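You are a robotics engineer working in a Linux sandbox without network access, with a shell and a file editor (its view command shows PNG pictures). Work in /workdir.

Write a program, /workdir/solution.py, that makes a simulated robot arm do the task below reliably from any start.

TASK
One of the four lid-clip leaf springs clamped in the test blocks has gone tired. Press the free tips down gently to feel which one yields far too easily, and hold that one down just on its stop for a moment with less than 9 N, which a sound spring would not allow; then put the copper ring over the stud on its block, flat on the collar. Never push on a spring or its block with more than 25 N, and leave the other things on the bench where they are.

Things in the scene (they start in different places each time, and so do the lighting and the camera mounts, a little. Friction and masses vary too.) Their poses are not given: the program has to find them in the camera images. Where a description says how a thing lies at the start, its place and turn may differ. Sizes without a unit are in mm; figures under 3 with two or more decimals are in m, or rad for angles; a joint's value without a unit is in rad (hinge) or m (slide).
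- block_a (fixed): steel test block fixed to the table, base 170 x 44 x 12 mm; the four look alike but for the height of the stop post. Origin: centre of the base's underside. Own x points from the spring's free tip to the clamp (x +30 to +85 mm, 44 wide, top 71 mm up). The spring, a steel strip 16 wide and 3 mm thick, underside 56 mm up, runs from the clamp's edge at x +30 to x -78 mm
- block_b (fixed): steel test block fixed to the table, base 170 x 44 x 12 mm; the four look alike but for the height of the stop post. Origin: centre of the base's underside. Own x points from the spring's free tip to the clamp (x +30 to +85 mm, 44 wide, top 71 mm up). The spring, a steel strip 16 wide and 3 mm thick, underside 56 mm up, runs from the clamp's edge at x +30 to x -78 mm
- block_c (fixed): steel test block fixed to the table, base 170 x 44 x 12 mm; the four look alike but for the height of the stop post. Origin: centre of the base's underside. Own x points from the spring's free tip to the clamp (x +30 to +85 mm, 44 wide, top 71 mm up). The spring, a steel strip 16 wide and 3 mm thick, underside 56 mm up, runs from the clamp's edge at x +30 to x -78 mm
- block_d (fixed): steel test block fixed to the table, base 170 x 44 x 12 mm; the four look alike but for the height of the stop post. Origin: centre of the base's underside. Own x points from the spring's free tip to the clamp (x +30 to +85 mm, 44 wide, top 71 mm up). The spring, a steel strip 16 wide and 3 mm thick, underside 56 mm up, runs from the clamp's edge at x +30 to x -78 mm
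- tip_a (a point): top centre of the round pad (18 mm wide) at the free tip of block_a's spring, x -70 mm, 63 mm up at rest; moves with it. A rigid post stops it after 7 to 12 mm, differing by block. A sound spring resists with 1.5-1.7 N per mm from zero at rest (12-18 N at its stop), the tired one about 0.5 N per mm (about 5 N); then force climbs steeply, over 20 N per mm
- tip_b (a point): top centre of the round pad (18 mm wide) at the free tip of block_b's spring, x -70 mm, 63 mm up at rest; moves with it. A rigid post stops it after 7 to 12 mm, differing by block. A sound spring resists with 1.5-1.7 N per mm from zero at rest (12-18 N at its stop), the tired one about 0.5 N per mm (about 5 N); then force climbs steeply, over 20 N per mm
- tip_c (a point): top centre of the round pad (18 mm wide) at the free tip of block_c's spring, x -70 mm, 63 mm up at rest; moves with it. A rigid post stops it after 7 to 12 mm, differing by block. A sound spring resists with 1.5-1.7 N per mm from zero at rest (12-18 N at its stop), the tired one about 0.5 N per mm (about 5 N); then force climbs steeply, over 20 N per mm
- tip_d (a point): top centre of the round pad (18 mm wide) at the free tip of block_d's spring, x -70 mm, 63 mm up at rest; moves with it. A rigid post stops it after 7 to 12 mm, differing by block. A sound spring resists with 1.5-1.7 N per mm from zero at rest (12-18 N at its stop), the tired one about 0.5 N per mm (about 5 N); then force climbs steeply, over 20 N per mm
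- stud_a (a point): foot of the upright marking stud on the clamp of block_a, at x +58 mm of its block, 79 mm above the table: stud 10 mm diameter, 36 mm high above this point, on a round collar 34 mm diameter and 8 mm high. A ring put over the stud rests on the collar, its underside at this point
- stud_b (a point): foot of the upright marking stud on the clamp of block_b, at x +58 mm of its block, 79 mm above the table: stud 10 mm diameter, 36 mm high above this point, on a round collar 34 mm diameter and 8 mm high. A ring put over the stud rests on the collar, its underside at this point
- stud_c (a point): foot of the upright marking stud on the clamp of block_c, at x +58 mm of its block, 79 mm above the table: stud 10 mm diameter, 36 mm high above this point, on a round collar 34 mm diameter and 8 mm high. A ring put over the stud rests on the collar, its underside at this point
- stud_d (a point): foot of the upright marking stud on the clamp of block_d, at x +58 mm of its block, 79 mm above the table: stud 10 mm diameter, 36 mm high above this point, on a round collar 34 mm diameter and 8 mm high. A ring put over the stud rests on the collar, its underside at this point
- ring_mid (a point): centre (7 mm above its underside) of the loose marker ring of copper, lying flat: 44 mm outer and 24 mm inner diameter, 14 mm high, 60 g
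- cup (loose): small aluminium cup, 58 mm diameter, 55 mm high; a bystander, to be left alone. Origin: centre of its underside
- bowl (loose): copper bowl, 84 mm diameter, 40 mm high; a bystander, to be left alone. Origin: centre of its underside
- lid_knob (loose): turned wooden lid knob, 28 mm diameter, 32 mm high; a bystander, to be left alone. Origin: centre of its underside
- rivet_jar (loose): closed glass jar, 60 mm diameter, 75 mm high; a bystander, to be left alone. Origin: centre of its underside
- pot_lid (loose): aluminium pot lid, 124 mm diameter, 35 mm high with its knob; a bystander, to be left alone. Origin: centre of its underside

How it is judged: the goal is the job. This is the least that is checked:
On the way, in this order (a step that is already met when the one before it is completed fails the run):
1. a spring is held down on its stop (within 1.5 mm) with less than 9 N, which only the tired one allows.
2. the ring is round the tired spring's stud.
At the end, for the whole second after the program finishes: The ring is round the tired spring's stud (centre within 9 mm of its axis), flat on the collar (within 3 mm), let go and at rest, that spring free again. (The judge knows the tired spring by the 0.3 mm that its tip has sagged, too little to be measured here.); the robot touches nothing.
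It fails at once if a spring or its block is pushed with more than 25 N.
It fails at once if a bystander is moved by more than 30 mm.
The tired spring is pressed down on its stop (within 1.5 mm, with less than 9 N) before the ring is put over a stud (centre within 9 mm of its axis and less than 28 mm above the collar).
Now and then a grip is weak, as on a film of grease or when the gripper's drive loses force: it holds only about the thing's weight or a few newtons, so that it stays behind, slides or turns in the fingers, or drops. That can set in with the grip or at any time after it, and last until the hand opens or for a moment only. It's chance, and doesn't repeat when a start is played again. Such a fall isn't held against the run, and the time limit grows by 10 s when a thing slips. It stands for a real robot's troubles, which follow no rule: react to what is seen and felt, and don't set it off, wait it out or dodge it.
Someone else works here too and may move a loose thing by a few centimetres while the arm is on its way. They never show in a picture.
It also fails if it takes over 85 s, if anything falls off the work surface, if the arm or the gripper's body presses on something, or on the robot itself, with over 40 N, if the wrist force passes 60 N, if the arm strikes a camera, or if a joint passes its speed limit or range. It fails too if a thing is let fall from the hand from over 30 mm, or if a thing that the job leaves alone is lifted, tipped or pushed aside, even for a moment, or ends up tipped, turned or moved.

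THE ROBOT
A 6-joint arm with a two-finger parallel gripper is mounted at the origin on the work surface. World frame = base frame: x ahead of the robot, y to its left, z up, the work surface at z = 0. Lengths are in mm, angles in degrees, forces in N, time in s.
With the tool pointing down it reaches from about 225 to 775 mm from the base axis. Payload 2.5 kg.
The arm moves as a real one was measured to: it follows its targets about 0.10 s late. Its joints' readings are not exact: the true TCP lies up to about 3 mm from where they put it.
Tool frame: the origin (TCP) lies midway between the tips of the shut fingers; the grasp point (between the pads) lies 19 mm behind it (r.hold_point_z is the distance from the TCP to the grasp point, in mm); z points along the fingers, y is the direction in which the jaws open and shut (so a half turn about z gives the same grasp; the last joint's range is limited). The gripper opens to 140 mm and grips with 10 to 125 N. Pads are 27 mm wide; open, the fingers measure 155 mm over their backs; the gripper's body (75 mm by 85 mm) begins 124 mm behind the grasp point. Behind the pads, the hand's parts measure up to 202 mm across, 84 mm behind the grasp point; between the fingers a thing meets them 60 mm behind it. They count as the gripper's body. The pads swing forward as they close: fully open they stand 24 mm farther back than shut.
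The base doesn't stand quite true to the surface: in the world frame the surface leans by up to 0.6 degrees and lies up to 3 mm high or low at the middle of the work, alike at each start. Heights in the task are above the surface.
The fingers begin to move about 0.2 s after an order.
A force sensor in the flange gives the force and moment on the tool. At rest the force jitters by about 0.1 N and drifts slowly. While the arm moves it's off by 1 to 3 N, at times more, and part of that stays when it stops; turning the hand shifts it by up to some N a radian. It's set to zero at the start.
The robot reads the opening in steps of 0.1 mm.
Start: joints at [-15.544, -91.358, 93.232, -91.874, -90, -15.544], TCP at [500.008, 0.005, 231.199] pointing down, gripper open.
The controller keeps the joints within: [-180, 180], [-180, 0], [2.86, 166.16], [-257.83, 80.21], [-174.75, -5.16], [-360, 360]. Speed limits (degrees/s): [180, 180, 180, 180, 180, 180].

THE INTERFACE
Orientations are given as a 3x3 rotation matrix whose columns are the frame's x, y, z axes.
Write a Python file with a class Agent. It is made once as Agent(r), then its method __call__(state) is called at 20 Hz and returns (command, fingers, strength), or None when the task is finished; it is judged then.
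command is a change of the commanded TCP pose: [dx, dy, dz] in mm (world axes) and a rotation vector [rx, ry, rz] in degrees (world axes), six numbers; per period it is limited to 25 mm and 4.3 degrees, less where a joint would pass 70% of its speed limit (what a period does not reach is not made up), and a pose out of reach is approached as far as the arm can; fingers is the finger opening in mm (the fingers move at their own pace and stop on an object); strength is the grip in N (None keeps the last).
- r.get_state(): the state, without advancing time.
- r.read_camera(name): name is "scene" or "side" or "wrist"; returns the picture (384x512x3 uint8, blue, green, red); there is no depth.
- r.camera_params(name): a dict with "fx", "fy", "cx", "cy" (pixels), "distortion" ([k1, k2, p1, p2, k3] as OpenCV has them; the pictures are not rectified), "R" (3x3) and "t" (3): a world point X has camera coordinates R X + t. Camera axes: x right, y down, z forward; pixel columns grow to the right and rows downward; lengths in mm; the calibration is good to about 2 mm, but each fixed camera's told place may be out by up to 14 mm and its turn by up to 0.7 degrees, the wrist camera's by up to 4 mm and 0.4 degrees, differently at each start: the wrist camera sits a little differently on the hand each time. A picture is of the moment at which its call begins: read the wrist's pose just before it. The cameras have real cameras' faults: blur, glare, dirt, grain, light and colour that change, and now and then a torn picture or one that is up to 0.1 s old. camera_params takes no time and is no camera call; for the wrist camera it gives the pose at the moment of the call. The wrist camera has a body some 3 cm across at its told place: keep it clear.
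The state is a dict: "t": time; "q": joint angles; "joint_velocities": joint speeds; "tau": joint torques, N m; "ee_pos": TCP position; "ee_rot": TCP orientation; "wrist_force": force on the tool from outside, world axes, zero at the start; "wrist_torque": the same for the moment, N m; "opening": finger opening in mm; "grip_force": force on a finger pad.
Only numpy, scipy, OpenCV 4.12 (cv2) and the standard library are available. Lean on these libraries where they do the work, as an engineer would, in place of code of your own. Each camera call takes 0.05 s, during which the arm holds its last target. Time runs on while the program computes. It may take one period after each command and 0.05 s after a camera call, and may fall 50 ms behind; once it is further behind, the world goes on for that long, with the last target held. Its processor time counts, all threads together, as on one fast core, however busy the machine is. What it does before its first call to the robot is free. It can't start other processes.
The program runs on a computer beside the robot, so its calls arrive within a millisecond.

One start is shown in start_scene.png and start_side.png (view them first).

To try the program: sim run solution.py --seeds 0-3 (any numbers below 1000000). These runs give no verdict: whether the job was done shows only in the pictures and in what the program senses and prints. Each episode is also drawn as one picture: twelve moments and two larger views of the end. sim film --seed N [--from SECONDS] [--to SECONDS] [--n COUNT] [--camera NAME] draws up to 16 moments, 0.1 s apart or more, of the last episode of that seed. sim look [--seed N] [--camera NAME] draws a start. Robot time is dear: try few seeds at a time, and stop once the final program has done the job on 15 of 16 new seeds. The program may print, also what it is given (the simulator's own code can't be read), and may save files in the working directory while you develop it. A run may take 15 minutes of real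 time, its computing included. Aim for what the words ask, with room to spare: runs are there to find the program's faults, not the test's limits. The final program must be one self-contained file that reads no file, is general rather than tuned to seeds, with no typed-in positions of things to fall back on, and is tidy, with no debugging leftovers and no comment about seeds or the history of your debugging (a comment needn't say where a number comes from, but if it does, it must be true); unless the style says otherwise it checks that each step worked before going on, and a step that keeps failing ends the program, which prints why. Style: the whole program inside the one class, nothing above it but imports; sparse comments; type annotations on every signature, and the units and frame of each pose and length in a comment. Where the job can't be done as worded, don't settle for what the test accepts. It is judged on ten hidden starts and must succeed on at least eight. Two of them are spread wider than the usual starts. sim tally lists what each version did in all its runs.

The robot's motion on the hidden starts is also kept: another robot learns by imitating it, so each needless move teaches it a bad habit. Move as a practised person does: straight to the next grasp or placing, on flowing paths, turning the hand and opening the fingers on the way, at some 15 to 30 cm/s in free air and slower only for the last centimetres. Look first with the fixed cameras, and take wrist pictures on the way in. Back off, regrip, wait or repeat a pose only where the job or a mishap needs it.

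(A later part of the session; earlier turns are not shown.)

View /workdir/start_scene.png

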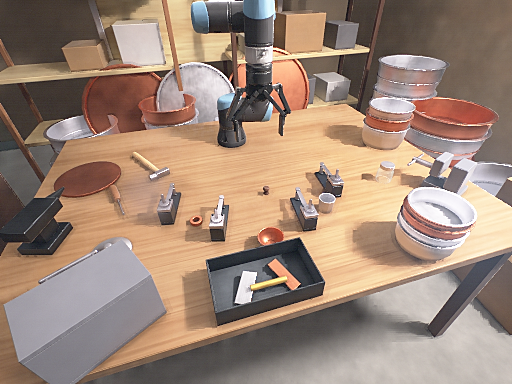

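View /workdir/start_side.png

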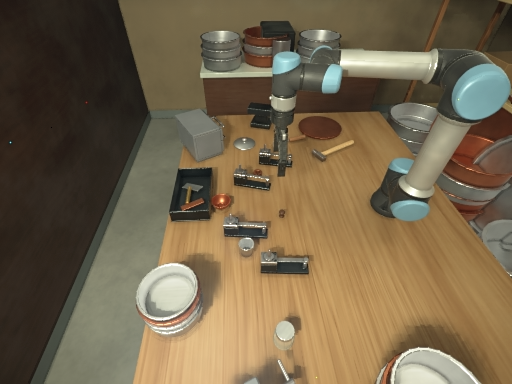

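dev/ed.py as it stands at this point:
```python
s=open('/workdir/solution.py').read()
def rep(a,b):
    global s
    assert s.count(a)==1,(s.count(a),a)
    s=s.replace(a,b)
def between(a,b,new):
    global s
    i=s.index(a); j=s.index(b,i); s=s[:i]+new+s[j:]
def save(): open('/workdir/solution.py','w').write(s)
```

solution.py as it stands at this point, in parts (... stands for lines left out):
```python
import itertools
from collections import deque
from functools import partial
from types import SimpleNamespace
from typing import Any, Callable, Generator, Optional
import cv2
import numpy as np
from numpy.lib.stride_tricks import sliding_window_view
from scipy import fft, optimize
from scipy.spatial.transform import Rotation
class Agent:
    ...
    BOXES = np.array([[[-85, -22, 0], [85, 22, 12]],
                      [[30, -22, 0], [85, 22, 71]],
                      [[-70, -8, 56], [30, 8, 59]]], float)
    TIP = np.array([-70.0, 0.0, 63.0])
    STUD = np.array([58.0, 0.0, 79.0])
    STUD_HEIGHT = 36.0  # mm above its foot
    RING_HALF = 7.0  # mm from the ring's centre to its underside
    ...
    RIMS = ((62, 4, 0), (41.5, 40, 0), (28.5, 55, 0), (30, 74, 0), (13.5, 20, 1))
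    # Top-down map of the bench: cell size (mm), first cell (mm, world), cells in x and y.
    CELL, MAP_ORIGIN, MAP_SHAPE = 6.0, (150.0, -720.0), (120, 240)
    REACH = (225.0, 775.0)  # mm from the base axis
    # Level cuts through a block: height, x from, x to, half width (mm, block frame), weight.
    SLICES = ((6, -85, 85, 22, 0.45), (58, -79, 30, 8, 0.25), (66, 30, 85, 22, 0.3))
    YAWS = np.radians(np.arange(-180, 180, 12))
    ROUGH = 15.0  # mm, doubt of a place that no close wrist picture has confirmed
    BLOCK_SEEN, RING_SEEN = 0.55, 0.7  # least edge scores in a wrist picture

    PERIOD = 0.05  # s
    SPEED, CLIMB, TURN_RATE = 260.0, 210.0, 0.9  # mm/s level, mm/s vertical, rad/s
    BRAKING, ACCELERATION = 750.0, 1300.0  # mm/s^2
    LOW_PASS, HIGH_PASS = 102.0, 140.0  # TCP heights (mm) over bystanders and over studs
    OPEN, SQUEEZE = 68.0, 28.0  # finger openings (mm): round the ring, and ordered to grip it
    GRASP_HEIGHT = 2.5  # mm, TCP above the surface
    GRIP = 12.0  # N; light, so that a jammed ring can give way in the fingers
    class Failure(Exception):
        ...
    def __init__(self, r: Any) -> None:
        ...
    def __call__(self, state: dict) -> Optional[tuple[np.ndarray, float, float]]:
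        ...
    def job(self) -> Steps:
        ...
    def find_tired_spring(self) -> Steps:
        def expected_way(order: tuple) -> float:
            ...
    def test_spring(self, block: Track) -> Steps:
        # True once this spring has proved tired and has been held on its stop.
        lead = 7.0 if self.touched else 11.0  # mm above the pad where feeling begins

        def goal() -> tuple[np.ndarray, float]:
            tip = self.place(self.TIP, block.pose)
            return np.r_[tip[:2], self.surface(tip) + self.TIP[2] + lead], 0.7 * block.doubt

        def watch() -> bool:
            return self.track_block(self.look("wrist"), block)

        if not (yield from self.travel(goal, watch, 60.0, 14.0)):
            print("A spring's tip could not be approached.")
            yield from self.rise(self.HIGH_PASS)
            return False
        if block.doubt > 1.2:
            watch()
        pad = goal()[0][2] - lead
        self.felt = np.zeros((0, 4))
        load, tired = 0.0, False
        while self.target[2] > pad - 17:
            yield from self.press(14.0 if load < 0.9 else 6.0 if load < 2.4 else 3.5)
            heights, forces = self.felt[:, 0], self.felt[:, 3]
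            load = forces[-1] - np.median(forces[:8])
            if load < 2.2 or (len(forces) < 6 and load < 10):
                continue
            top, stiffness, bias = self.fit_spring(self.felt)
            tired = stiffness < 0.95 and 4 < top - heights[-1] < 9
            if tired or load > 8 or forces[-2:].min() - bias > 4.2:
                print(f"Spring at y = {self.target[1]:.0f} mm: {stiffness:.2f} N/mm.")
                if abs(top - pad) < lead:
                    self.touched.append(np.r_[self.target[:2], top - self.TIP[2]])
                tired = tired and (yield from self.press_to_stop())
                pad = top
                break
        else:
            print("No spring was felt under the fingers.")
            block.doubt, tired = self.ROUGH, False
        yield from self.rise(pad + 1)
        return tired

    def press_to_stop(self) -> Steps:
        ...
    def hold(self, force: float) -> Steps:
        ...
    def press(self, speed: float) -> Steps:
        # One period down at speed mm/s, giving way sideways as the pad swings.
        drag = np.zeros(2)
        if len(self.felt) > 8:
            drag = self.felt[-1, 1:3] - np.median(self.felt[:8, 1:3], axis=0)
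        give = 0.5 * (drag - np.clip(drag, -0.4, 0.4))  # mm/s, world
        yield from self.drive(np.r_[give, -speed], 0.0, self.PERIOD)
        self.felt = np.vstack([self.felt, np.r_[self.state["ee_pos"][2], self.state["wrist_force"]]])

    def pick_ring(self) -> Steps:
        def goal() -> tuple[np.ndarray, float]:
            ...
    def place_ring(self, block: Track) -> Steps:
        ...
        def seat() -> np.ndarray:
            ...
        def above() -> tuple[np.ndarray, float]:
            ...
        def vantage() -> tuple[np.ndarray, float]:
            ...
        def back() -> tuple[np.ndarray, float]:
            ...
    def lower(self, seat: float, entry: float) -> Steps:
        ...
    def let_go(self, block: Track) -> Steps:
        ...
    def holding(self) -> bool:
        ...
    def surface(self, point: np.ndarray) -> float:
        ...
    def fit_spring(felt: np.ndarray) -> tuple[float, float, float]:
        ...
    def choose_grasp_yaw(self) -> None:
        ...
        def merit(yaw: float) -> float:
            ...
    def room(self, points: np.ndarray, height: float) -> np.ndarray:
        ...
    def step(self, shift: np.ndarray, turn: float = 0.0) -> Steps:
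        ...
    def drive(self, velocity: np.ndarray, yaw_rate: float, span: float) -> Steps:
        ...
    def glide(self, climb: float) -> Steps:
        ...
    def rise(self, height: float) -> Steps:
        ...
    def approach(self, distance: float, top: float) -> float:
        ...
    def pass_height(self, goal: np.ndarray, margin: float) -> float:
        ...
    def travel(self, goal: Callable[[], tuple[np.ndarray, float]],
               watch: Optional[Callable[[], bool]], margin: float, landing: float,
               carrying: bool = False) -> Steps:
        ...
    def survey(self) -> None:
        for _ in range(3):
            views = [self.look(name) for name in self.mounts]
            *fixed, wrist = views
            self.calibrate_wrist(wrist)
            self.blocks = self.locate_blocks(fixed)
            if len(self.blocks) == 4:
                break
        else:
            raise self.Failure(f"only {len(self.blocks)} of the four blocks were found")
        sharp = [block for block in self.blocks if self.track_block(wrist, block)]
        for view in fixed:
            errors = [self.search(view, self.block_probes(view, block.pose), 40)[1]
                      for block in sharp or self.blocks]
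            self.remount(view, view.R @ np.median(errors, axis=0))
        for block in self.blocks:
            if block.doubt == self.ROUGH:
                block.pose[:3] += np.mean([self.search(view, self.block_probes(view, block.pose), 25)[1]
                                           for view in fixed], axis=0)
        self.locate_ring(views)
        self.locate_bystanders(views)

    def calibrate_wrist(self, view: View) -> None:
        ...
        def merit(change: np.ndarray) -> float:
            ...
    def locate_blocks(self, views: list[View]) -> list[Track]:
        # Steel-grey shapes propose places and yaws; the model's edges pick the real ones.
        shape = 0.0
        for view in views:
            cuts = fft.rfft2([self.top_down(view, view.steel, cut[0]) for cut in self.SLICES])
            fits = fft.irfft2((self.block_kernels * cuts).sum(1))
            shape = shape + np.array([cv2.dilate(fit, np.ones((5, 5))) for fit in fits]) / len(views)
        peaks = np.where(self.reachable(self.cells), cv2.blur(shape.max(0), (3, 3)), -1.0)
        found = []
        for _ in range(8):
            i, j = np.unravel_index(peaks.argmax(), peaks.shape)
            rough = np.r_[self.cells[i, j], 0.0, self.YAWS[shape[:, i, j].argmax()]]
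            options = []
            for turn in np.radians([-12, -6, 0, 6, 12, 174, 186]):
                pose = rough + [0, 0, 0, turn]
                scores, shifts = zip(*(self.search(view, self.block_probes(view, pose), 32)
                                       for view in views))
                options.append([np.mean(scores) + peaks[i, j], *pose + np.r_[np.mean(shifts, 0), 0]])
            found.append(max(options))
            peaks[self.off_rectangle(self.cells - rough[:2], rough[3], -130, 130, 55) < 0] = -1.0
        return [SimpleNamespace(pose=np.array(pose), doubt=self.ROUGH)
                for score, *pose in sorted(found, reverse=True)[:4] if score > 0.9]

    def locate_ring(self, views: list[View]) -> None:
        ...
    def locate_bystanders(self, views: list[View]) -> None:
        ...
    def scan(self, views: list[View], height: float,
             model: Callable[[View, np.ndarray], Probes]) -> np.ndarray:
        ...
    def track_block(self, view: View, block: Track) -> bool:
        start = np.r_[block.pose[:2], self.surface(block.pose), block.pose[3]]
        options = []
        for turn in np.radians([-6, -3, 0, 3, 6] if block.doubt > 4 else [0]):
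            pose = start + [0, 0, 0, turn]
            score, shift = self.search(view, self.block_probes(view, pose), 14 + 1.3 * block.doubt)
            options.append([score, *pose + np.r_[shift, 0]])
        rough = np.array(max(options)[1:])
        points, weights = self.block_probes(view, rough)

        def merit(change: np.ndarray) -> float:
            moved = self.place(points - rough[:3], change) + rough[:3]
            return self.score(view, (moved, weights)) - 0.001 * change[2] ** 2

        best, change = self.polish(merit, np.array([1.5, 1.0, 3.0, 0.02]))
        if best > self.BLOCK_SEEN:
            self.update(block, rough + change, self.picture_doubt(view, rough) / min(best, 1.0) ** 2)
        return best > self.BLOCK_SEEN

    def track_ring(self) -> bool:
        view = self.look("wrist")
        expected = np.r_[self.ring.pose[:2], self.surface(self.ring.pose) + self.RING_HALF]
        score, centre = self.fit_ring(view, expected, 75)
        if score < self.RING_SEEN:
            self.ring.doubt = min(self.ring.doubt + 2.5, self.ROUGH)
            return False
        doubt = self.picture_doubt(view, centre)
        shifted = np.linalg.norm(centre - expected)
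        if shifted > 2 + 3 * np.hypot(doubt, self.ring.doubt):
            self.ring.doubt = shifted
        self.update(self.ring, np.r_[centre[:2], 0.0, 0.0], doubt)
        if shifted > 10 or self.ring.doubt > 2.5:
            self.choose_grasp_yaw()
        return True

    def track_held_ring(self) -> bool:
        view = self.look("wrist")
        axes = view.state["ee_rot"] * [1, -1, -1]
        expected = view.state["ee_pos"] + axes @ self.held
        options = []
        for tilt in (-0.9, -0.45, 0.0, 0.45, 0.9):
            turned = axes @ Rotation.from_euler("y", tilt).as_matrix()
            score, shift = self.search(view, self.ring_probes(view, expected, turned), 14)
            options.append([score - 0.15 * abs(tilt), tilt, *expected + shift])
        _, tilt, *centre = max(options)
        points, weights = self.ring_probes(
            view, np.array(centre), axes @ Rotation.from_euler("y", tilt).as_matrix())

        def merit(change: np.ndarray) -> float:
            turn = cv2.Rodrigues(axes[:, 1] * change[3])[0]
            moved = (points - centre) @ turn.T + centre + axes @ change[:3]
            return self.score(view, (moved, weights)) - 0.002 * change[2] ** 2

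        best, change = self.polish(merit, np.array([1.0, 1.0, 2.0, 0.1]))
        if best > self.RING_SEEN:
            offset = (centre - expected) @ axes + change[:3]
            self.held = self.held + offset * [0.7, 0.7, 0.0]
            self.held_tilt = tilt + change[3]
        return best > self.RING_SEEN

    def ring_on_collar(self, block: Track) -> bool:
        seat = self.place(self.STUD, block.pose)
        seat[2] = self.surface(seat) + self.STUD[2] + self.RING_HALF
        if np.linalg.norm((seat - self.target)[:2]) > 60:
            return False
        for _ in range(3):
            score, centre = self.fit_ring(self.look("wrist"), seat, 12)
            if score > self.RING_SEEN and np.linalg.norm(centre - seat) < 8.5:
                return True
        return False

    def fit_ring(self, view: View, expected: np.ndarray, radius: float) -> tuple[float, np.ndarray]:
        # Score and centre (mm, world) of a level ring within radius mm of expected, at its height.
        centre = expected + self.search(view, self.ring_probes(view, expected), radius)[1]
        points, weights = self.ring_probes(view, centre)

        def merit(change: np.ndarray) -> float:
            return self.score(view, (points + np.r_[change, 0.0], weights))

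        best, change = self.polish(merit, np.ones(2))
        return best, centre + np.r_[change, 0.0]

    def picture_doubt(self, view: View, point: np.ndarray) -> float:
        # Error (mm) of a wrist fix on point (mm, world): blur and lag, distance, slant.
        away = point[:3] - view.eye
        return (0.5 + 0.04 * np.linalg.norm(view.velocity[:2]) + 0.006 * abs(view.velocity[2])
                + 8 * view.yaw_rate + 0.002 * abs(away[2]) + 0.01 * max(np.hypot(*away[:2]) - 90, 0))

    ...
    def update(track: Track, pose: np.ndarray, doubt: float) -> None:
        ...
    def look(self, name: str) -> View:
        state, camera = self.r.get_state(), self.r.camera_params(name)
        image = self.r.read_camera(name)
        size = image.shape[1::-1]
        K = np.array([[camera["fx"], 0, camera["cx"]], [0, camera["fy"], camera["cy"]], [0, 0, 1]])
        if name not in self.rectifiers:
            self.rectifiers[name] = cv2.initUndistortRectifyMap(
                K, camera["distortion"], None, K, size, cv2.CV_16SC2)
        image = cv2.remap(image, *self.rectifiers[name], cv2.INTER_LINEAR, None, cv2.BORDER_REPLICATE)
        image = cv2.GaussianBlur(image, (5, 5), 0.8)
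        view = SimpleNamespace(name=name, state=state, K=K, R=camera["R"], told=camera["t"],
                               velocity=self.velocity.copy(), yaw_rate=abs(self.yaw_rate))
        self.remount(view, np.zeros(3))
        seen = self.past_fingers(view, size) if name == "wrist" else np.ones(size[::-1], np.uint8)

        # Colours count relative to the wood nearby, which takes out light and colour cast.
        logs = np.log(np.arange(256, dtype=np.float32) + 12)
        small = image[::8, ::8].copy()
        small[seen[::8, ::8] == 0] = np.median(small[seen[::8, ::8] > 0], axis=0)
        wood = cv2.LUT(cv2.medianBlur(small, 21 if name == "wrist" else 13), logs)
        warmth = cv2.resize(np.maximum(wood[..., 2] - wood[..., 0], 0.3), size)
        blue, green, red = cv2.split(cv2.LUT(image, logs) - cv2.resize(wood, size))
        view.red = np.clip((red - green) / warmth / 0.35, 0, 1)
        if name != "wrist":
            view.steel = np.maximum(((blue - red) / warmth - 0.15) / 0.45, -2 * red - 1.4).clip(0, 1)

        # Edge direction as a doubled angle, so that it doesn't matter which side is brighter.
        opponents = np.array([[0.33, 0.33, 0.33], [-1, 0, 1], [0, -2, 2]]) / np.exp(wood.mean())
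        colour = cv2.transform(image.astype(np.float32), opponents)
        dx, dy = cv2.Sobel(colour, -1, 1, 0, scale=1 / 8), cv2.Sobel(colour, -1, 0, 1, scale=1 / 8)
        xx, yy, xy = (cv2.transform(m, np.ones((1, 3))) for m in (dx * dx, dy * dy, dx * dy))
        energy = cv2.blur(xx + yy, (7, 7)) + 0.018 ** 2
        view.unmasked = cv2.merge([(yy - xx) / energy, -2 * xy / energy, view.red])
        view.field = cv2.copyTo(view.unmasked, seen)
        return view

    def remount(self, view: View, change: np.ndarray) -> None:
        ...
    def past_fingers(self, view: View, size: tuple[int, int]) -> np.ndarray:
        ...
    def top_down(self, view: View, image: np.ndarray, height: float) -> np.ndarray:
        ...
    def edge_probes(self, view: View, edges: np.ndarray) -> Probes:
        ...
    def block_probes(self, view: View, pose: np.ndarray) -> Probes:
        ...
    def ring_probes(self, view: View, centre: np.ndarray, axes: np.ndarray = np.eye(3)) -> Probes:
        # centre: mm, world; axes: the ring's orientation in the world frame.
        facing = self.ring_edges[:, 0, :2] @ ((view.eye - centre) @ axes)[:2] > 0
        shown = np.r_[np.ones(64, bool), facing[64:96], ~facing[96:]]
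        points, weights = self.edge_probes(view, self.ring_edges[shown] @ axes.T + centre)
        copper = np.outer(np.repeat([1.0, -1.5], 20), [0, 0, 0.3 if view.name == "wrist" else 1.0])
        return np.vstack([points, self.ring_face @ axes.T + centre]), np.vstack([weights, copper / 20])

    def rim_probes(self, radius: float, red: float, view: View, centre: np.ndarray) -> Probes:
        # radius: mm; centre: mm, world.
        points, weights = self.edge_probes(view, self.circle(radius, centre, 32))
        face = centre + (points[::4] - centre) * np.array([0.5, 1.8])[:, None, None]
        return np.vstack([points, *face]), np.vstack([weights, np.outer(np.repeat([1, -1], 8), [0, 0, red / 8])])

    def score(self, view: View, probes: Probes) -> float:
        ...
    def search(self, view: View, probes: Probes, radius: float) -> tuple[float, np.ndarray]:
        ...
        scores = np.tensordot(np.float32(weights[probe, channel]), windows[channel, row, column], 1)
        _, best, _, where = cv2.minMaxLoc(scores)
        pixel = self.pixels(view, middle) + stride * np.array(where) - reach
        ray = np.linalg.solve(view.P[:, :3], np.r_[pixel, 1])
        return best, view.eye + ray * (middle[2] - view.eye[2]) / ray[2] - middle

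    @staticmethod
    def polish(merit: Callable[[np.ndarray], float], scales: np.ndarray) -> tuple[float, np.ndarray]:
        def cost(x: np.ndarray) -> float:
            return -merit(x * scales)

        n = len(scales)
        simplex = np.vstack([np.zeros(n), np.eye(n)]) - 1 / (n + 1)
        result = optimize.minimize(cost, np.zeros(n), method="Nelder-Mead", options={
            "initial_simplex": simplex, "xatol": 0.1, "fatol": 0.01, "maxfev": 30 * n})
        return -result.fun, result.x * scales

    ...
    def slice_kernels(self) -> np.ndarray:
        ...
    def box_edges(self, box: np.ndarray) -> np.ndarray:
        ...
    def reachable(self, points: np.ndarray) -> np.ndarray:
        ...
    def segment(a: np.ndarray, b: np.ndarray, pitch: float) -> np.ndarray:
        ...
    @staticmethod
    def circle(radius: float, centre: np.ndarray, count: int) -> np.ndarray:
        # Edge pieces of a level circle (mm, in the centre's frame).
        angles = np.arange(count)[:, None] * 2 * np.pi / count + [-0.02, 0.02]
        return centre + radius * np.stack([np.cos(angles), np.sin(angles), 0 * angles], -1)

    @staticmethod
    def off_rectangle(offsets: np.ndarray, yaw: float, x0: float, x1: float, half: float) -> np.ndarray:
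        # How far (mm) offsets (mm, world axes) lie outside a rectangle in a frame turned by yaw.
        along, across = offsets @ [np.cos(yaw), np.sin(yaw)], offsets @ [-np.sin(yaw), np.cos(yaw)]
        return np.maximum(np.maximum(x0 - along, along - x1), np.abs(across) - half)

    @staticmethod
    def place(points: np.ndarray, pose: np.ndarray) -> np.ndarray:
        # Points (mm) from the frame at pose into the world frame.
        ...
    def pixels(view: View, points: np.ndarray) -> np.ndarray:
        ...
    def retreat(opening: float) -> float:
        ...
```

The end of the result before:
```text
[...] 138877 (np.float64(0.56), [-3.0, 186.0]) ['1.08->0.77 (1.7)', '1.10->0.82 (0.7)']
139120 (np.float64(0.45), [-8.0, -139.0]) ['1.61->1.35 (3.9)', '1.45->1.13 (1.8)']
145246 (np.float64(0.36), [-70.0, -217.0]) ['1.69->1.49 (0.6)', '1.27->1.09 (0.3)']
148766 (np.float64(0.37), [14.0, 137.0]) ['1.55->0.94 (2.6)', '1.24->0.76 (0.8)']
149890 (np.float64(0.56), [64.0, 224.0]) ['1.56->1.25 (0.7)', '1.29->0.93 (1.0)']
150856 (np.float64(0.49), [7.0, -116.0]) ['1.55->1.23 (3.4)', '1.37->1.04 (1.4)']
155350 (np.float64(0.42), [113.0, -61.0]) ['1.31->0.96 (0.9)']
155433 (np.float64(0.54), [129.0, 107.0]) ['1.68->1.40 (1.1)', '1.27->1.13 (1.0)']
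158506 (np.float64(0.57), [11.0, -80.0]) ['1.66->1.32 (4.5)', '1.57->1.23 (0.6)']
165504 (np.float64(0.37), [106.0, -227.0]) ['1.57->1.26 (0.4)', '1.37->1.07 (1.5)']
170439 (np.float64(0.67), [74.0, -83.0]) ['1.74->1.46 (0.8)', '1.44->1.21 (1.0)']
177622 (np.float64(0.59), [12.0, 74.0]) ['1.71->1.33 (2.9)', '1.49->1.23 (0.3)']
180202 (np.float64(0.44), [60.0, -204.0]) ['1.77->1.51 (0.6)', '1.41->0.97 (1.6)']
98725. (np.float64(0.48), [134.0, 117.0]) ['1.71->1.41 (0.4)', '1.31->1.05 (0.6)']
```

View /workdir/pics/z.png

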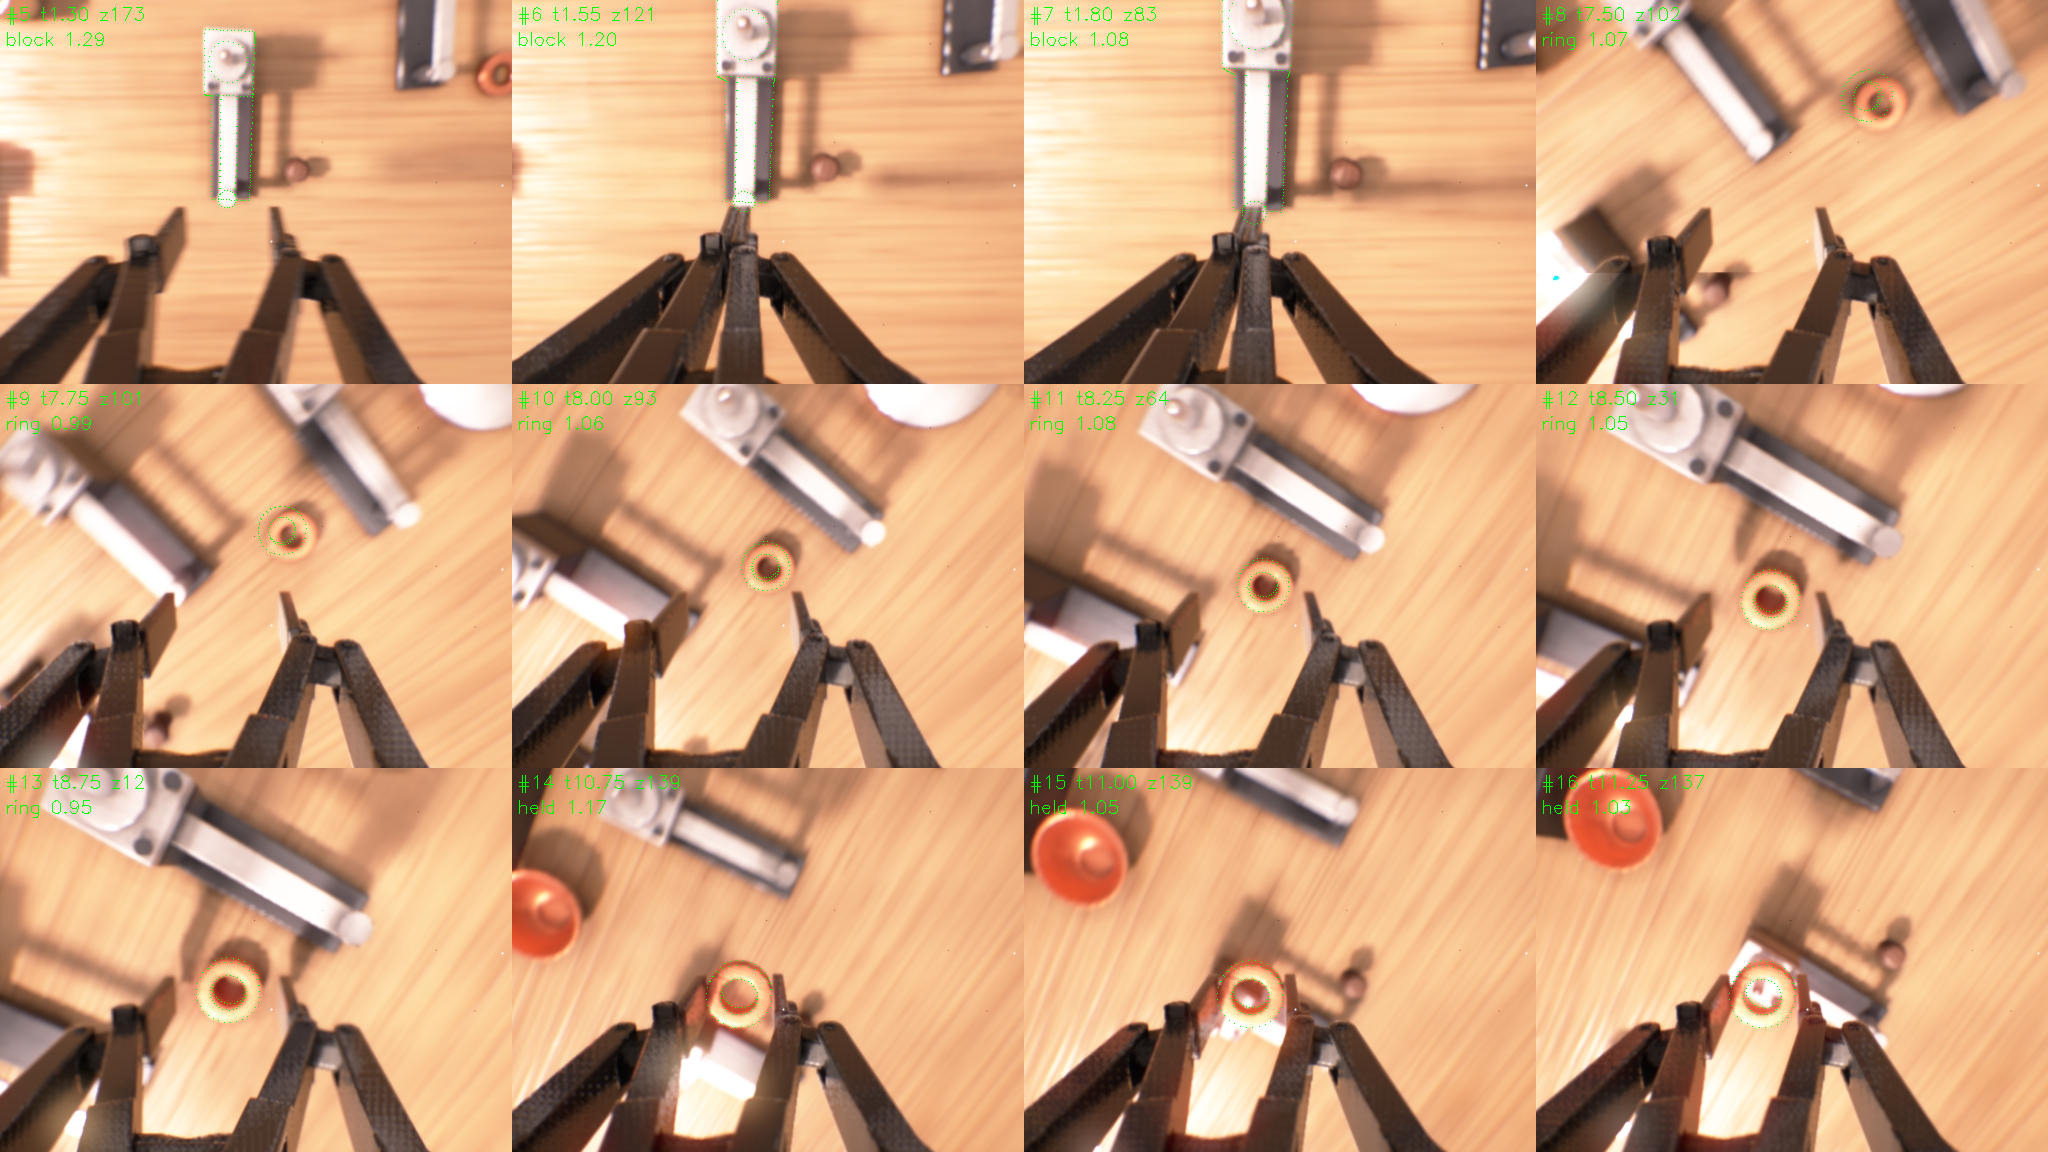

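```bash
cd /workdir/dev; python3 - <<'E'
from ed import *
rep("""    BLOCK_SEEN, RING_SEEN = 0.55, 0.7  # least edge scores in a wrist picture
""","""    # Least score of a match in a wrist picture: where the thing is expected, and anywhere else.
    SEEN, SEEN_ELSEWHERE = 0.55, 0.72
""")
rep("""        if score < self.RING_SEEN:
            self.ring.doubt""","""        shifted = np.linalg.norm(centre - expected)
        if score < (self.SEEN if shifted < 6 else self.SEEN_ELSEWHERE):
            self.ring.doubt""")
rep("""        shifted = np.linalg.norm(centre - expected)
        if shifted > 2""","""        if shifted > 2""")
rep("if score > self.RING_SEEN and","if score > self.SEEN_ELSEWHERE and")
s_=None
import ed
ed.s=ed.s.replace("self.RING_SEEN","self.SEEN").replace("self.BLOCK_SEEN","self.SEEN")
rep("""        if not (yield from self.travel(goal, watch, 60.0""","""        # The hand turns only as far as needed to keep the block in the wrist camera's view.
        slant = (block.pose[3] - self.yaw + np.pi) % (2 * np.pi) - np.pi
        self.wanted_yaw = self.yaw + slant - np.clip(slant, -0.8, 0.8)
        if not (yield from self.travel(goal, watch, 60.0""")
rep("""        self.felt = np.vstack([self.felt, np.r_[self.state["ee_pos"][2], self.state["wrist_force"]]])
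""","""        reading = np.r_[self.state["ee_pos"][2], self.state["wrist_force"]]
        self.felt = np.vstack([self.felt, reading])
""")
rep("""                block.pose[:3] += np.mean([self.search(view, self.block_probes(view, block.pose), 25)[1]
                                           for view in fixed], axis=0)
""","""                shifts = [self.search(view, self.block_probes(view, block.pose), 25)[1]
                          for view in fixed]
                block.pose[:3] += np.mean(shifts, axis=0)
""")
rep("""            shape = shape + np.array([cv2.dilate(fit, np.ones((5, 5))) for fit in fits]) / len(views)
""","""            shape += np.array([cv2.dilate(fit, np.ones((5, 5))) for fit in fits]) / len(views)
""")
rep("""                options.append([np.mean(scores) + peaks[i, j], *pose + np.r_[np.mean(shifts, 0), 0]])
""","""                pose[:3] += np.mean(shifts, axis=0)
                options.append([np.mean(scores) + peaks[i, j], *pose])
""")
rep("""            self.update(block, rough + change, self.picture_doubt(view, rough) / min(best, 1.0) ** 2)
""","""            doubt = self.picture_doubt(view, rough) / min(best, 1.0) ** 2
            self.update(block, rough + change, doubt)
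""")
rep("""    def fit_ring(self, view: View, expected: np.ndarray, radius: float) -> tuple[float, np.ndarray]:
        # Score and centre (mm, world) of a level ring within radius mm of expected, at its height.""","""    def fit_ring(self, view: View, expected: np.ndarray, radius: float) -> tuple[float, np.ndarray]:
        # Score and centre of a level ring within radius of expected and at its height (mm, world).""")
rep("""        return (0.5 + 0.04 * np.linalg.norm(view.velocity[:2]) + 0.006 * abs(view.velocity[2])
                + 8 * view.yaw_rate + 0.002 * abs(away[2]) + 0.01 * max(np.hypot(*away[:2]) - 90, 0))
""","""        motion = 0.04 * np.hypot(*view.velocity[:2]) + 0.006 * abs(view.velocity[2])
        place = 0.002 * abs(away[2]) + 0.01 * max(np.hypot(*away[:2]) - 90, 0)
        return 0.5 + motion + 8 * view.yaw_rate + place
""")
rep("""        image = cv2.remap(image, *self.rectifiers[name], cv2.INTER_LINEAR, None, cv2.BORDER_REPLICATE)
""","""        image = cv2.remap(image, *self.rectifiers[name], cv2.INTER_LINEAR,
                          borderMode=cv2.BORDER_REPLICATE)
""")
rep("""            view.steel = np.maximum(((blue - red) / warmth - 0.15) / 0.45, -2 * red - 1.4).clip(0, 1)
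""","""            grey, dark = ((blue - red) / warmth - 0.15) / 0.45, -2 * red - 1.4
            view.steel = np.maximum(grey, dark).clip(0, 1)
""")
rep("""        copper = np.outer(np.repeat([1.0, -1.5], 20), [0, 0, 0.3 if view.name == "wrist" else 1.0])
        return np.vstack([points, self.ring_face @ axes.T + centre]), np.vstack([weights, copper / 20])
""","""        red = 0.3 if view.name == "wrist" else 1.0
        copper = np.outer(np.repeat([1.0, -1.5], 20), [0, 0, red / 20])
        return np.vstack([points, self.ring_face @ axes.T + centre]), np.vstack([weights, copper])
""")
rep("""        return np.vstack([points, *face]), np.vstack([weights, np.outer(np.repeat([1, -1], 8), [0, 0, red / 8])])
""","""        tint = np.outer(np.repeat([1, -1], 8), [0, 0, red / 8])
        return np.vstack([points, *face]), np.vstack([weights, tint])
""")
rep("""    def polish(merit: Callable[[np.ndarray], float], scales: np.ndarray) -> tuple[float, np.ndarray]:
""","""    def polish(merit: Callable[[np.ndarray], float],
               scales: np.ndarray) -> tuple[float, np.ndarray]:
        # Best merit and the change that gives it; scales: a small step of each variable (mm, rad).
""")
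rep("""    def off_rectangle(offsets: np.ndarray, yaw: float, x0: float, x1: float, half: float) -> np.ndarray:
""","""    def off_rectangle(offsets: np.ndarray, yaw: float, x0: float, x1: float,
                      half: float) -> np.ndarray:
""")
save()
E
cd ..; awk 'length>100{print FILENAME": "FNR": "length}' solution.py; sed -n 1,470p solution.py
```

```text
import itertools
from collections import deque
from functools import partial
from types import SimpleNamespace
from typing import Any, Callable, Generator, Optional

import cv2
import numpy as np
from numpy.lib.stride_tricks import sliding_window_view
from scipy import fft, optimize
from scipy.spatial.transform import Rotation


class Agent:
    # Units throughout: mm, rad, N, s. Positions are in the world frame unless a comment names
    # another. A pose is (x, y, z in mm, yaw in rad) of a thing's origin in the world frame.
    # The hand frame is the world frame moved to the TCP and turned by the hand's yaw.

    Steps = Generator[None, None, Any]  # yields once per control period
    View = SimpleNamespace  # a picture's feature maps and its camera's projection
    Track = SimpleNamespace  # pose, and doubt: its standard deviation in mm
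    Probes = tuple[np.ndarray, np.ndarray]  # points (mm, world), weights on the feature channels

    # Block frame, mm: opposite corners of base, clamp and spring; pad top; stud foot.
    BOXES = np.array([[[-85, -22, 0], [85, 22, 12]],
                      [[30, -22, 0], [85, 22, 71]],
                      [[-70, -8, 56], [30, 8, 59]]], float)
    TIP = np.array([-70.0, 0.0, 63.0])
    STUD = np.array([58.0, 0.0, 79.0])
    STUD_HEIGHT = 36.0  # mm above its foot
    RING_HALF = 7.0  # mm from the ring's centre to its underside
    # Pot lid, bowl, cup, jar, knob: radius and height of the rim (mm), weight of redness inside it.
    RIMS = ((62, 4, 0), (41.5, 40, 0), (28.5, 55, 0), (30, 74, 0), (13.5, 20, 1))

    # Top-down map of the bench: cell size (mm), first cell (mm, world), cells in x and y.
    CELL, MAP_ORIGIN, MAP_SHAPE = 6.0, (150.0, -720.0), (120, 240)
    REACH = (225.0, 775.0)  # mm from the base axis
    # Level cuts through a block: height, x from, x to, half width (mm, block frame), weight.
    SLICES = ((6, -85, 85, 22, 0.45), (58, -79, 30, 8, 0.25), (66, 30, 85, 22, 0.3))
    YAWS = np.radians(np.arange(-180, 180, 12))
    ROUGH = 15.0  # mm, doubt of a place that no close wrist picture has confirmed
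    # Least score of a match in a wrist picture: where the thing is expected, and anywhere else.
    SEEN, SEEN_ELSEWHERE = 0.55, 0.72

    PERIOD = 0.05  # s
    SPEED, CLIMB, TURN_RATE = 260.0, 210.0, 0.9  # mm/s level, mm/s vertical, rad/s
    BRAKING, ACCELERATION = 750.0, 1300.0  # mm/s^2
    LOW_PASS, HIGH_PASS = 102.0, 140.0  # TCP heights (mm) over bystanders and over studs
    OPEN, SQUEEZE = 68.0, 28.0  # finger openings (mm): round the ring, and ordered to grip it
    GRASP_HEIGHT = 2.5  # mm, TCP above the surface
    GRIP = 12.0  # N; light, so that a jammed ring can give way in the fingers

    class Failure(Exception):
        pass

    def __init__(self, r: Any) -> None:
        cv2.setNumThreads(1)
        self.cells = np.moveaxis(np.indices(self.MAP_SHAPE), 0, -1) * self.CELL + self.MAP_ORIGIN
        self.block_kernels = self.slice_kernels()
        self.block_edges = np.vstack([*(self.box_edges(box) for box in self.BOXES),
                                      self.circle(9, self.TIP, 20), self.circle(17, self.STUD, 24)])
        self.ring_edges = np.vstack([self.circle(radius, np.array([0, 0, z]), 32)
                                     for z in (6, -6) for radius in (21.5, 12.3)])
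        self.ring_face = np.vstack([self.circle(17, np.array([0, 0, 7]), 20)[:, 0],
                                    self.circle(32, np.zeros(3), 20)[:, 0]])
        self.rectifiers: dict[str, tuple] = {}
        # Corrections to the told camera translations, mm in each camera's own frame.
        self.mounts = {name: np.zeros(3) for name in ("scene", "side", "wrist")}
        self.blocks: list[Agent.Track] = []
        self.ring = SimpleNamespace(pose=np.zeros(4), doubt=np.inf)
        self.not_ring: list[np.ndarray] = []  # x, y (mm, world) where a close look found no ring
        self.bystanders: list[np.ndarray] = []  # x, y (mm, world), rim radius and height (mm)
        self.touched: list[np.ndarray] = []  # points of the surface found by touch, mm, world
        self.felt = np.zeros((0, 4))  # the present press: TCP height (mm) and force (N), world
        self.held = np.zeros(3)  # centre of the held ring, mm, hand frame
        self.held_tilt = 0.0  # rad about the hand's y

        self.r = r
        self.state = r.get_state()
        self.target = self.state["ee_pos"].copy()  # commanded TCP, mm, world
        self.trail = deque([self.target], maxlen=6)  # the latest targets
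        self.velocity = np.zeros(3)  # commanded, mm/s, world
        self.yaw = self.wanted_yaw = self.yaw_rate = 0.0  # rad from the start; rad/s
        self.fingers = self.state["opening"]  # commanded opening, mm
        self.command = np.zeros(6)
        self.steps = self.job()

    def __call__(self, state: dict) -> Optional[tuple[np.ndarray, float, float]]:
        self.state = state
        try:
            next(self.steps)
        except StopIteration:
            return None
        except self.Failure as why:
            print(f"Stopped: {why}.")
            return None
        return self.command, self.fingers, self.GRIP

    # ---------------------------------------------------------------- the job

    def job(self) -> Steps:
        self.survey()
        block = yield from self.find_tired_spring()
        for _ in range(5):
            if (yield from self.pick_ring()):
                yield from self.place_ring(block)
            yield from self.let_go(block)
            if self.ring_on_collar(block):
                print("Done: the ring lies on the tired spring's collar.")
                return
            print("The ring is not on the collar; looking for it.")
            self.locate_ring([self.look(name) for name in self.mounts])
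        raise self.Failure("the ring could not be put over the stud in five tries")

    def find_tired_spring(self) -> Steps:
        def expected_way(order: tuple) -> float:
            stops = [self.target] + [self.place(self.TIP, block.pose) for block in order]
            return np.linalg.norm(np.diff(stops, axis=0)[:, :2], axis=1) @ [4, 3, 2, 1]

        self.fingers = 0.0
        for block in min(itertools.permutations(self.blocks), key=expected_way) * 2:
            if (yield from self.test_spring(block)):
                return block
        raise self.Failure("no spring could be held on its stop lightly in two rounds")

    def test_spring(self, block: Track) -> Steps:
        # True once this spring has proved tired and has been held on its stop.
        lead = 7.0 if self.touched else 11.0  # mm above the pad where feeling begins

        def goal() -> tuple[np.ndarray, float]:
            tip = self.place(self.TIP, block.pose)
            return np.r_[tip[:2], self.surface(tip) + self.TIP[2] + lead], 0.7 * block.doubt

        def watch() -> bool:
            return self.track_block(self.look("wrist"), block)

        # The hand turns only as far as needed to keep the block in the wrist camera's view.
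        slant = (block.pose[3] - self.yaw + np.pi) % (2 * np.pi) - np.pi
        self.wanted_yaw = self.yaw + slant - np.clip(slant, -0.8, 0.8)
        if not (yield from self.travel(goal, watch, 60.0, 14.0)):
            print("A spring's tip could not be approached.")
            yield from self.rise(self.HIGH_PASS)
            return False
        if block.doubt > 1.2:
            watch()
        pad = goal()[0][2] - lead
        self.felt = np.zeros((0, 4))
        load, tired = 0.0, False
        while self.target[2] > pad - 17:
            yield from self.press(14.0 if load < 0.9 else 6.0 if load < 2.4 else 3.5)
            heights, forces = self.felt[:, 0], self.felt[:, 3]
            load = forces[-1] - np.median(forces[:8])
            if load < 2.2 or (len(forces) < 6 and load < 10):
                continue
            top, stiffness, bias = self.fit_spring(self.felt)
            tired = stiffness < 0.95 and 4 < top - heights[-1] < 9
            if tired or load > 8 or forces[-2:].min() - bias > 4.2:
                print(f"Spring at y = {self.target[1]:.0f} mm: {stiffness:.2f} N/mm.")
                if abs(top - pad) < lead:
                    self.touched.append(np.r_[self.target[:2], top - self.TIP[2]])
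                tired = tired and (yield from self.press_to_stop())
                pad = top
                break
        else:
            print("No spring was felt under the fingers.")
            block.doubt, tired = self.ROUGH, False
        yield from self.rise(pad + 1)
        return tired

    def press_to_stop(self) -> Steps:
        # The stop shows as force in excess of the spring's straight line. The nearer the force
        # is to the limit, the slower the hand, since it overshoots by its lag.
        while True:
            top, stiffness, bias = self.fit_spring(self.felt[:-2])
            depth, load = top - self.felt[-1, 0], self.felt[-1, 3] - bias  # mm, N
            if load > stiffness * depth + 0.7:
                wanted = min(stiffness * depth + 1.6, 8.0)
                if (yield from self.hold(wanted + bias)):
                    load = self.felt[-10:, 3].mean() - bias
                    print(f"Held on its stop, {depth:.1f} mm down, with {load:.1f} N.")
                    return True
            if self.felt[-1, 3] - bias > 8.3 or depth > 14:
                print("The spring's stop was not felt.")
                return False
            yield from self.press(np.clip((7.8 - load) / 2.0, 0.6, 2.5))

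    def hold(self, force: float) -> Steps:
        # True once force (N, as the sensor reads it) has been borne for 0.7 s without yielding.
        floor = self.felt[-1, 0] - 0.3  # mm, world
        yield from self.press(-2.0)
        for _ in range(60):
            yield from self.press(np.clip(0.25 * (force - self.felt[-1, 3]), -2.0, 1.0))
            if self.felt[-1, 0] < floor:
                break
            errors = self.felt[-14:, 3] - force
            if abs(errors.mean()) < 0.4 and np.abs(errors).max() < 0.9:
                return True
        return False

    def press(self, speed: float) -> Steps:
        # One period down at speed mm/s, giving way sideways as the pad swings.
        drag = np.zeros(2)
        if len(self.felt) > 8:
            drag = self.felt[-1, 1:3] - np.median(self.felt[:8, 1:3], axis=0)
        give = 0.5 * (drag - np.clip(drag, -0.4, 0.4))  # mm/s, world
        yield from self.drive(np.r_[give, -speed], 0.0, self.PERIOD)
        reading = np.r_[self.state["ee_pos"][2], self.state["wrist_force"]]
        self.felt = np.vstack([self.felt, reading])

    def pick_ring(self) -> Steps:
        def goal() -> tuple[np.ndarray, float]:
            unopened = max(self.OPEN - 3 - self.state["opening"], 0.0)
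            height = self.surface(self.ring.pose) + self.GRASP_HEIGHT
            return np.r_[self.ring.pose[:2], height], self.ring.doubt + 0.25 * unopened

        self.fingers = self.OPEN
        self.choose_grasp_yaw()
        if not (yield from self.travel(goal, self.track_ring, 90.0, 6.0)):
            if self.ring.doubt == self.ROUGH:
                self.not_ring.append(self.ring.pose[:2])
            return False
        self.fingers = self.SQUEEZE
        for _ in range(24):
            before = self.state["opening"]
            yield from self.glide(8.0 if self.state["wrist_force"][2] > 12 else 0.0)
            if before < self.OPEN - 10 and abs(before - self.state["opening"]) < 0.5:
                break
        self.held = np.array([0, 0, self.surface(self.target) + self.RING_HALF - self.target[2]])
        self.held_tilt = 0.0
        return self.holding()

    def place_ring(self, block: Track) -> Steps:
        # Ends with the ring set down but still gripped, or as soon as it is lost.
        origin = self.target.copy()

        def seat() -> np.ndarray:
            # TCP (mm, world) at which the held ring rests on the collar.
            stud = self.place(self.STUD, block.pose)
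            stud[2] = self.surface(stud) + self.STUD[2] + self.RING_HALF
            return stud - self.place(self.held, np.r_[0, 0, 0, self.yaw])

        def above() -> tuple[np.ndarray, float]:
            return seat() + [0, 0, self.STUD_HEIGHT + 8], 0.0

        def vantage() -> tuple[np.ndarray, float]:
            return self.place(np.array([-70.0, 0.0, 70.0]), np.r_[seat(), self.yaw]), 0.0

        def back() -> tuple[np.ndarray, float]:
            return origin + [0, 0, 22], 0.0

        for _ in range(3):
            if not (yield from self.travel(above, self.track_held_ring, 90.0, 14.0, carrying=True)):
                break
            if abs(self.held_tilt) > 0.45:
                print("The ring has turned in the fingers.")
                break
            gap = yield from self.lower(seat()[2], self.STUD_HEIGHT)
            if gap < 14 or not self.holding():
                return
            print(f"The ring caught {gap:.0f} mm above the collar; measuring the block again.")
            yield from self.rise(above()[0][2])
            yield from self.travel(vantage, None, 90.0, 14.0, carrying=True)
            block.doubt = self.ROUGH
            self.track_block(self.look("wrist"), block)
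        if self.holding() and (yield from self.travel(back, None, 90.0, 14.0, carrying=True)):
            yield from self.lower(origin[2], 0.0)

    def lower(self, seat: float, entry: float) -> Steps:
        # Lowers the held ring until it touches, slowly at the TCP height seat (mm, world) and
        # entry mm above it. Returns how far (mm) above seat it stopped.
        forces: list[float] = []
        while self.holding() and self.target[2] > seat - 6:
            gap = self.target[2] - seat
            free = max(min(gap - 4, abs(gap - entry) - 4), 0.0)
            yield from self.glide(-min((13.0 if gap > 8 else 8.0) + 5 * free, 45.0))
            forces.append(self.state["wrist_force"][2])
            loads = np.array(forces[-3:]) - np.median(forces)
            if loads[-1] > (2.2 if free == 0 else 3.0) or loads.min() > 1.3:
                self.velocity[:] = 0.0
                yield from self.step(np.array([0, 0, self.state["ee_pos"][2] - self.target[2]]))
                break
        return self.target[2] - seat

    def let_go(self, block: Track) -> Steps:
        self.fingers = self.OPEN
        for _ in range(20):
            yield from self.glide(0.0)
            if self.state["opening"] > 52 and not self.velocity.any():
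                break
        near = np.linalg.norm((self.target - self.place(self.STUD, block.pose))[:2]) < 20
        height = self.surface(self.target) + (self.HIGH_PASS if near else 45.0)
        while self.target[2] < height - 1:
            yield from self.glide(self.approach(height - self.target[2], self.CLIMB) + 10)
        for _ in range(3):
            yield from self.glide(0.0)

    def holding(self) -> bool:
        return 36 < self.state["opening"] < 49

    def surface(self, point: np.ndarray) -> float:
        # Height (mm, world) of the bench under a point: the least leaning plane that fits
        # the heights felt so far.
        if not self.touched:
            return 0.0
        felt = np.array(self.touched)
        mean = felt.mean(0)
        spread = felt - mean
        slope = np.linalg.solve(spread[:, :2].T @ spread[:, :2] + 90.0 ** 2 * np.eye(2),
                                spread[:, :2].T @ spread[:, 2])
        return float(mean[2] + (point[:2] - mean[:2]) @ slope)

    @staticmethod
    def fit_spring(felt: np.ndarray) -> tuple[float, float, float]:
        # Contact height (mm, world), stiffness (N/mm) and the sensor's bias (N) of a press.
        tops = np.arange(felt[:, 0].min() + 0.05, felt[:, 0].max() + 0.1, 0.05)
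        depths = np.maximum(tops[:, None] - felt[:, 0], 0)
        centred = depths - depths.mean(1, keepdims=True)
        best = np.argmax(centred @ felt[:, 3] / (np.linalg.norm(centred, axis=1) + 1e-9))
        stiffness, bias = np.polyfit(depths[best], felt[:, 3], 1)
        return tops[best], stiffness, bias

    def choose_grasp_yaw(self) -> None:
        # The least turn that leaves room for the pads and, above 50 mm, for the wider knuckles.
        pads = np.array(list(itertools.product((-14, 0, 14), (-42, 42), [0])))  # mm, hand frame
        knuckles = np.array(list(itertools.product((-15, 0, 15), (-65, -50, 50, 65), [0])))

        def merit(yaw: float) -> float:
            pose = np.r_[self.ring.pose[:3], yaw]
            room = min(self.room(self.place(pads, pose)[:, :2], 0).min(),
                       self.room(self.place(knuckles, pose)[:, :2], 50).min())
            return min(room, 18.0) - 3 * abs(yaw - self.yaw)

        self.wanted_yaw = max(np.radians(np.arange(-100, 101, 5)), key=merit)

    def room(self, points: np.ndarray, height: float) -> np.ndarray:
        # Level distance (mm) from points (x, y in mm, world) to the things taller than height mm.
        gaps = [self.off_rectangle(points - block.pose[:2], block.pose[3], low[0], high[0], high[1])
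                for block in self.blocks for low, high in self.BOXES if high[2] > height]
        gaps += [np.linalg.norm(points - thing[:2], axis=1) - thing[2]
                 for thing in self.bystanders if thing[3] > height]
        return np.min(gaps, axis=0)

    # ---------------------------------------------------------------- motion

    def step(self, shift: np.ndarray, turn: float = 0.0) -> Steps:
        # shift: mm, world; turn: rad about z. Kept within what the controller does in a period.
        shift = shift * min(1.0, 24.0 / (np.linalg.norm(shift) + 1e-9))
        turn = float(np.clip(turn, -0.073, 0.073))
        # The arm is always among its latest targets, unless the controller has cut a step short.
        actual = self.state["ee_pos"]
        lost = actual - np.clip(actual, np.min(self.trail, 0) - 1.2, np.max(self.trail, 0) + 1.2)
        self.target = self.target + lost + shift
        self.trail = deque([*(np.array(self.trail) + lost), self.target], maxlen=6)
        self.yaw += turn
        self.command = np.r_[shift, 0.0, 0.0, np.degrees(turn)]
        yield

    def drive(self, velocity: np.ndarray, yaw_rate: float, span: float) -> Steps:
        # Eases towards velocity (mm/s, world) and yaw_rate (rad/s) for span seconds.
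        change = velocity - self.velocity
        limit = self.ACCELERATION * span
        self.velocity = self.velocity + change * limit / max(np.linalg.norm(change), limit)
        self.yaw_rate += float(np.clip(yaw_rate - self.yaw_rate, -5 * span, 5 * span))
        yield from self.step(self.velocity * span, self.yaw_rate * span)

    def glide(self, climb: float) -> Steps:
        # climb: mm/s along world z.
        yield from self.drive(np.array([0.0, 0.0, climb]), 0.0, self.PERIOD)

    def rise(self, height: float) -> Steps:
        # Straight up to height (mm, world), handing its speed on to the next move.
        while self.target[2] < height:
            yield from self.glide(100.0)

    def approach(self, distance: float, top: float) -> float:
        # Speed (mm/s, at most top) from which the hand comes to rest softly in distance mm.
        soft = self.BRAKING / 9.0
        return min(top, np.sqrt(2 * self.BRAKING * distance + soft ** 2) - soft)

    def pass_height(self, goal: np.ndarray, margin: float) -> float:
        # TCP height (mm, world) for the way to goal (mm, world): over the studs if one stands
        # within margin mm of it.
        way = np.linspace(self.target[:2], goal[:2], 50)
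        studs = np.array([self.place(self.STUD, block.pose)[:2] for block in self.blocks])
        near = np.linalg.norm(way[:, None] - studs, axis=2).min() < margin
        return self.surface(goal) + (self.HIGH_PASS if near else self.LOW_PASS)

    def travel(self, goal: Callable[[], tuple[np.ndarray, float]],
               watch: Optional[Callable[[], bool]], margin: float, landing: float,
               carrying: bool = False) -> Steps:
        # One flowing move up, across and down to goal(), a TCP position (mm, world) with its
        # doubt (mm), reached at landing mm/s. The hand comes down only as far as it is lined up
        # and sure. watch() takes a picture on the way in and tells if it saw what it sought.
        start, first = self.target.copy(), goal()[0]
        cruise = self.pass_height(first, margin)
        length = np.linalg.norm((first - start)[:2]) + 1e-6
        deadline = self.state["t"] + 6 + length / 150
        last_look, misses, looked = -np.inf, 0, False
        while self.state["t"] < deadline and misses < 4 and (self.holding() or not carrying):
            point, doubt = goal()
            gap, turn = (point - self.target)[:2], self.wanted_yaw - self.yaw
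            distance = np.linalg.norm(gap)
            astray = max(np.linalg.norm([distance, 40 * turn, doubt]) - 2.0, 0.0)
            if astray == 0 and self.target[2] < point[2] + 0.5:
                return True
            if self.state["wrist_force"][2] > 14:
                print("The hand met something on its way.")
                self.velocity[:] = 0.0
                yield from self.step(self.state["ee_pos"] - self.target + [0, 0, 3])
                return False
            ceiling = cruise + max(start[2] - cruise, 0.0) * min(distance / length, 1.0)
            height = point[2] + max(ceiling - point[2], 0.0) * (1 - np.exp(-astray / 12))
            lift = height - self.target[2]
            freedom = np.exp(-max(lift, 0.0) / 32)
            level = gap / (distance + 1e-9) * self.approach(distance, self.SPEED * freedom)
            climb = np.sign(lift) * self.approach(abs(lift), self.CLIMB)
            if astray == 0:
                climb -= landing
            rate = np.sign(turn) * min(self.TURN_RATE * freedom, 5 * abs(turn))
            looks = (watch is not None and self.state["t"] > last_look + 0.12
                     and distance < (110 if lift < 30 else 30) and (astray > 0 or lift < -3))
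            # A camera call holds the target for a period; the steps round it make that up.
            span = self.PERIOD * (1 + 0.5 * looks + 0.5 * looked)
            yield from self.drive(np.r_[level, climb], rate, span)
            looked = looks
            if looks:
                misses = 0 if watch() or distance > 40 else misses + 1
                self.state = self.r.get_state()
                last_look = self.state["t"]
        return False

    # ---------------------------------------------------------------- finding things

    def survey(self) -> None:
        for _ in range(3):
            views = [self.look(name) for name in self.mounts]
            *fixed, wrist = views
            self.calibrate_wrist(wrist)
            self.blocks = self.locate_blocks(fixed)
            if len(self.blocks) == 4:
                break
        else:
            raise self.Failure(f"only {len(self.blocks)} of the four blocks were found")
        sharp = [block for block in self.blocks if self.track_block(wrist, block)]
        for view in fixed:
            errors = [self.search(view, self.block_probes(view, block.pose), 40)[1]
                      for block in sharp or self.blocks]
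            self.remount(view, view.R @ np.median(errors, axis=0))
        for block in self.blocks:
            if block.doubt == self.ROUGH:
                shifts = [self.search(view, self.block_probes(view, block.pose), 25)[1]
                          for view in fixed]
                block.pose[:3] += np.mean(shifts, axis=0)
        self.locate_ring(views)
        self.locate_bystanders(views)

    def calibrate_wrist(self, view: View) -> None:
        # The open fingertips are a known mark in the picture: they give the mount's error.
        gap, z = view.state["opening"] / 2 + 1, -self.retreat(view.state["opening"])
        outline = np.array([[13, gap + 6.5, z - 30], [13, gap + 6.5, z], [13, gap, z],
                            [-13, gap, z], [-13, gap, z - 30]])  # mm, tool frame
        edges = np.vstack([self.segment(a * [1, side, 1], b * [1, side, 1], pitch)
                           for side in (-1, 1)
                           for a, b, pitch in zip(outline, outline[1:], (3, 1, 2, 3))])
        whole = SimpleNamespace(**{**vars(view), "field": view.unmasked})
        points, weights = self.edge_probes(
            view, edges @ view.state["ee_rot"].T + view.state["ee_pos"])
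        shift = self.search(whole, (points, weights), 7)[1]

        def merit(change: np.ndarray) -> float:
```

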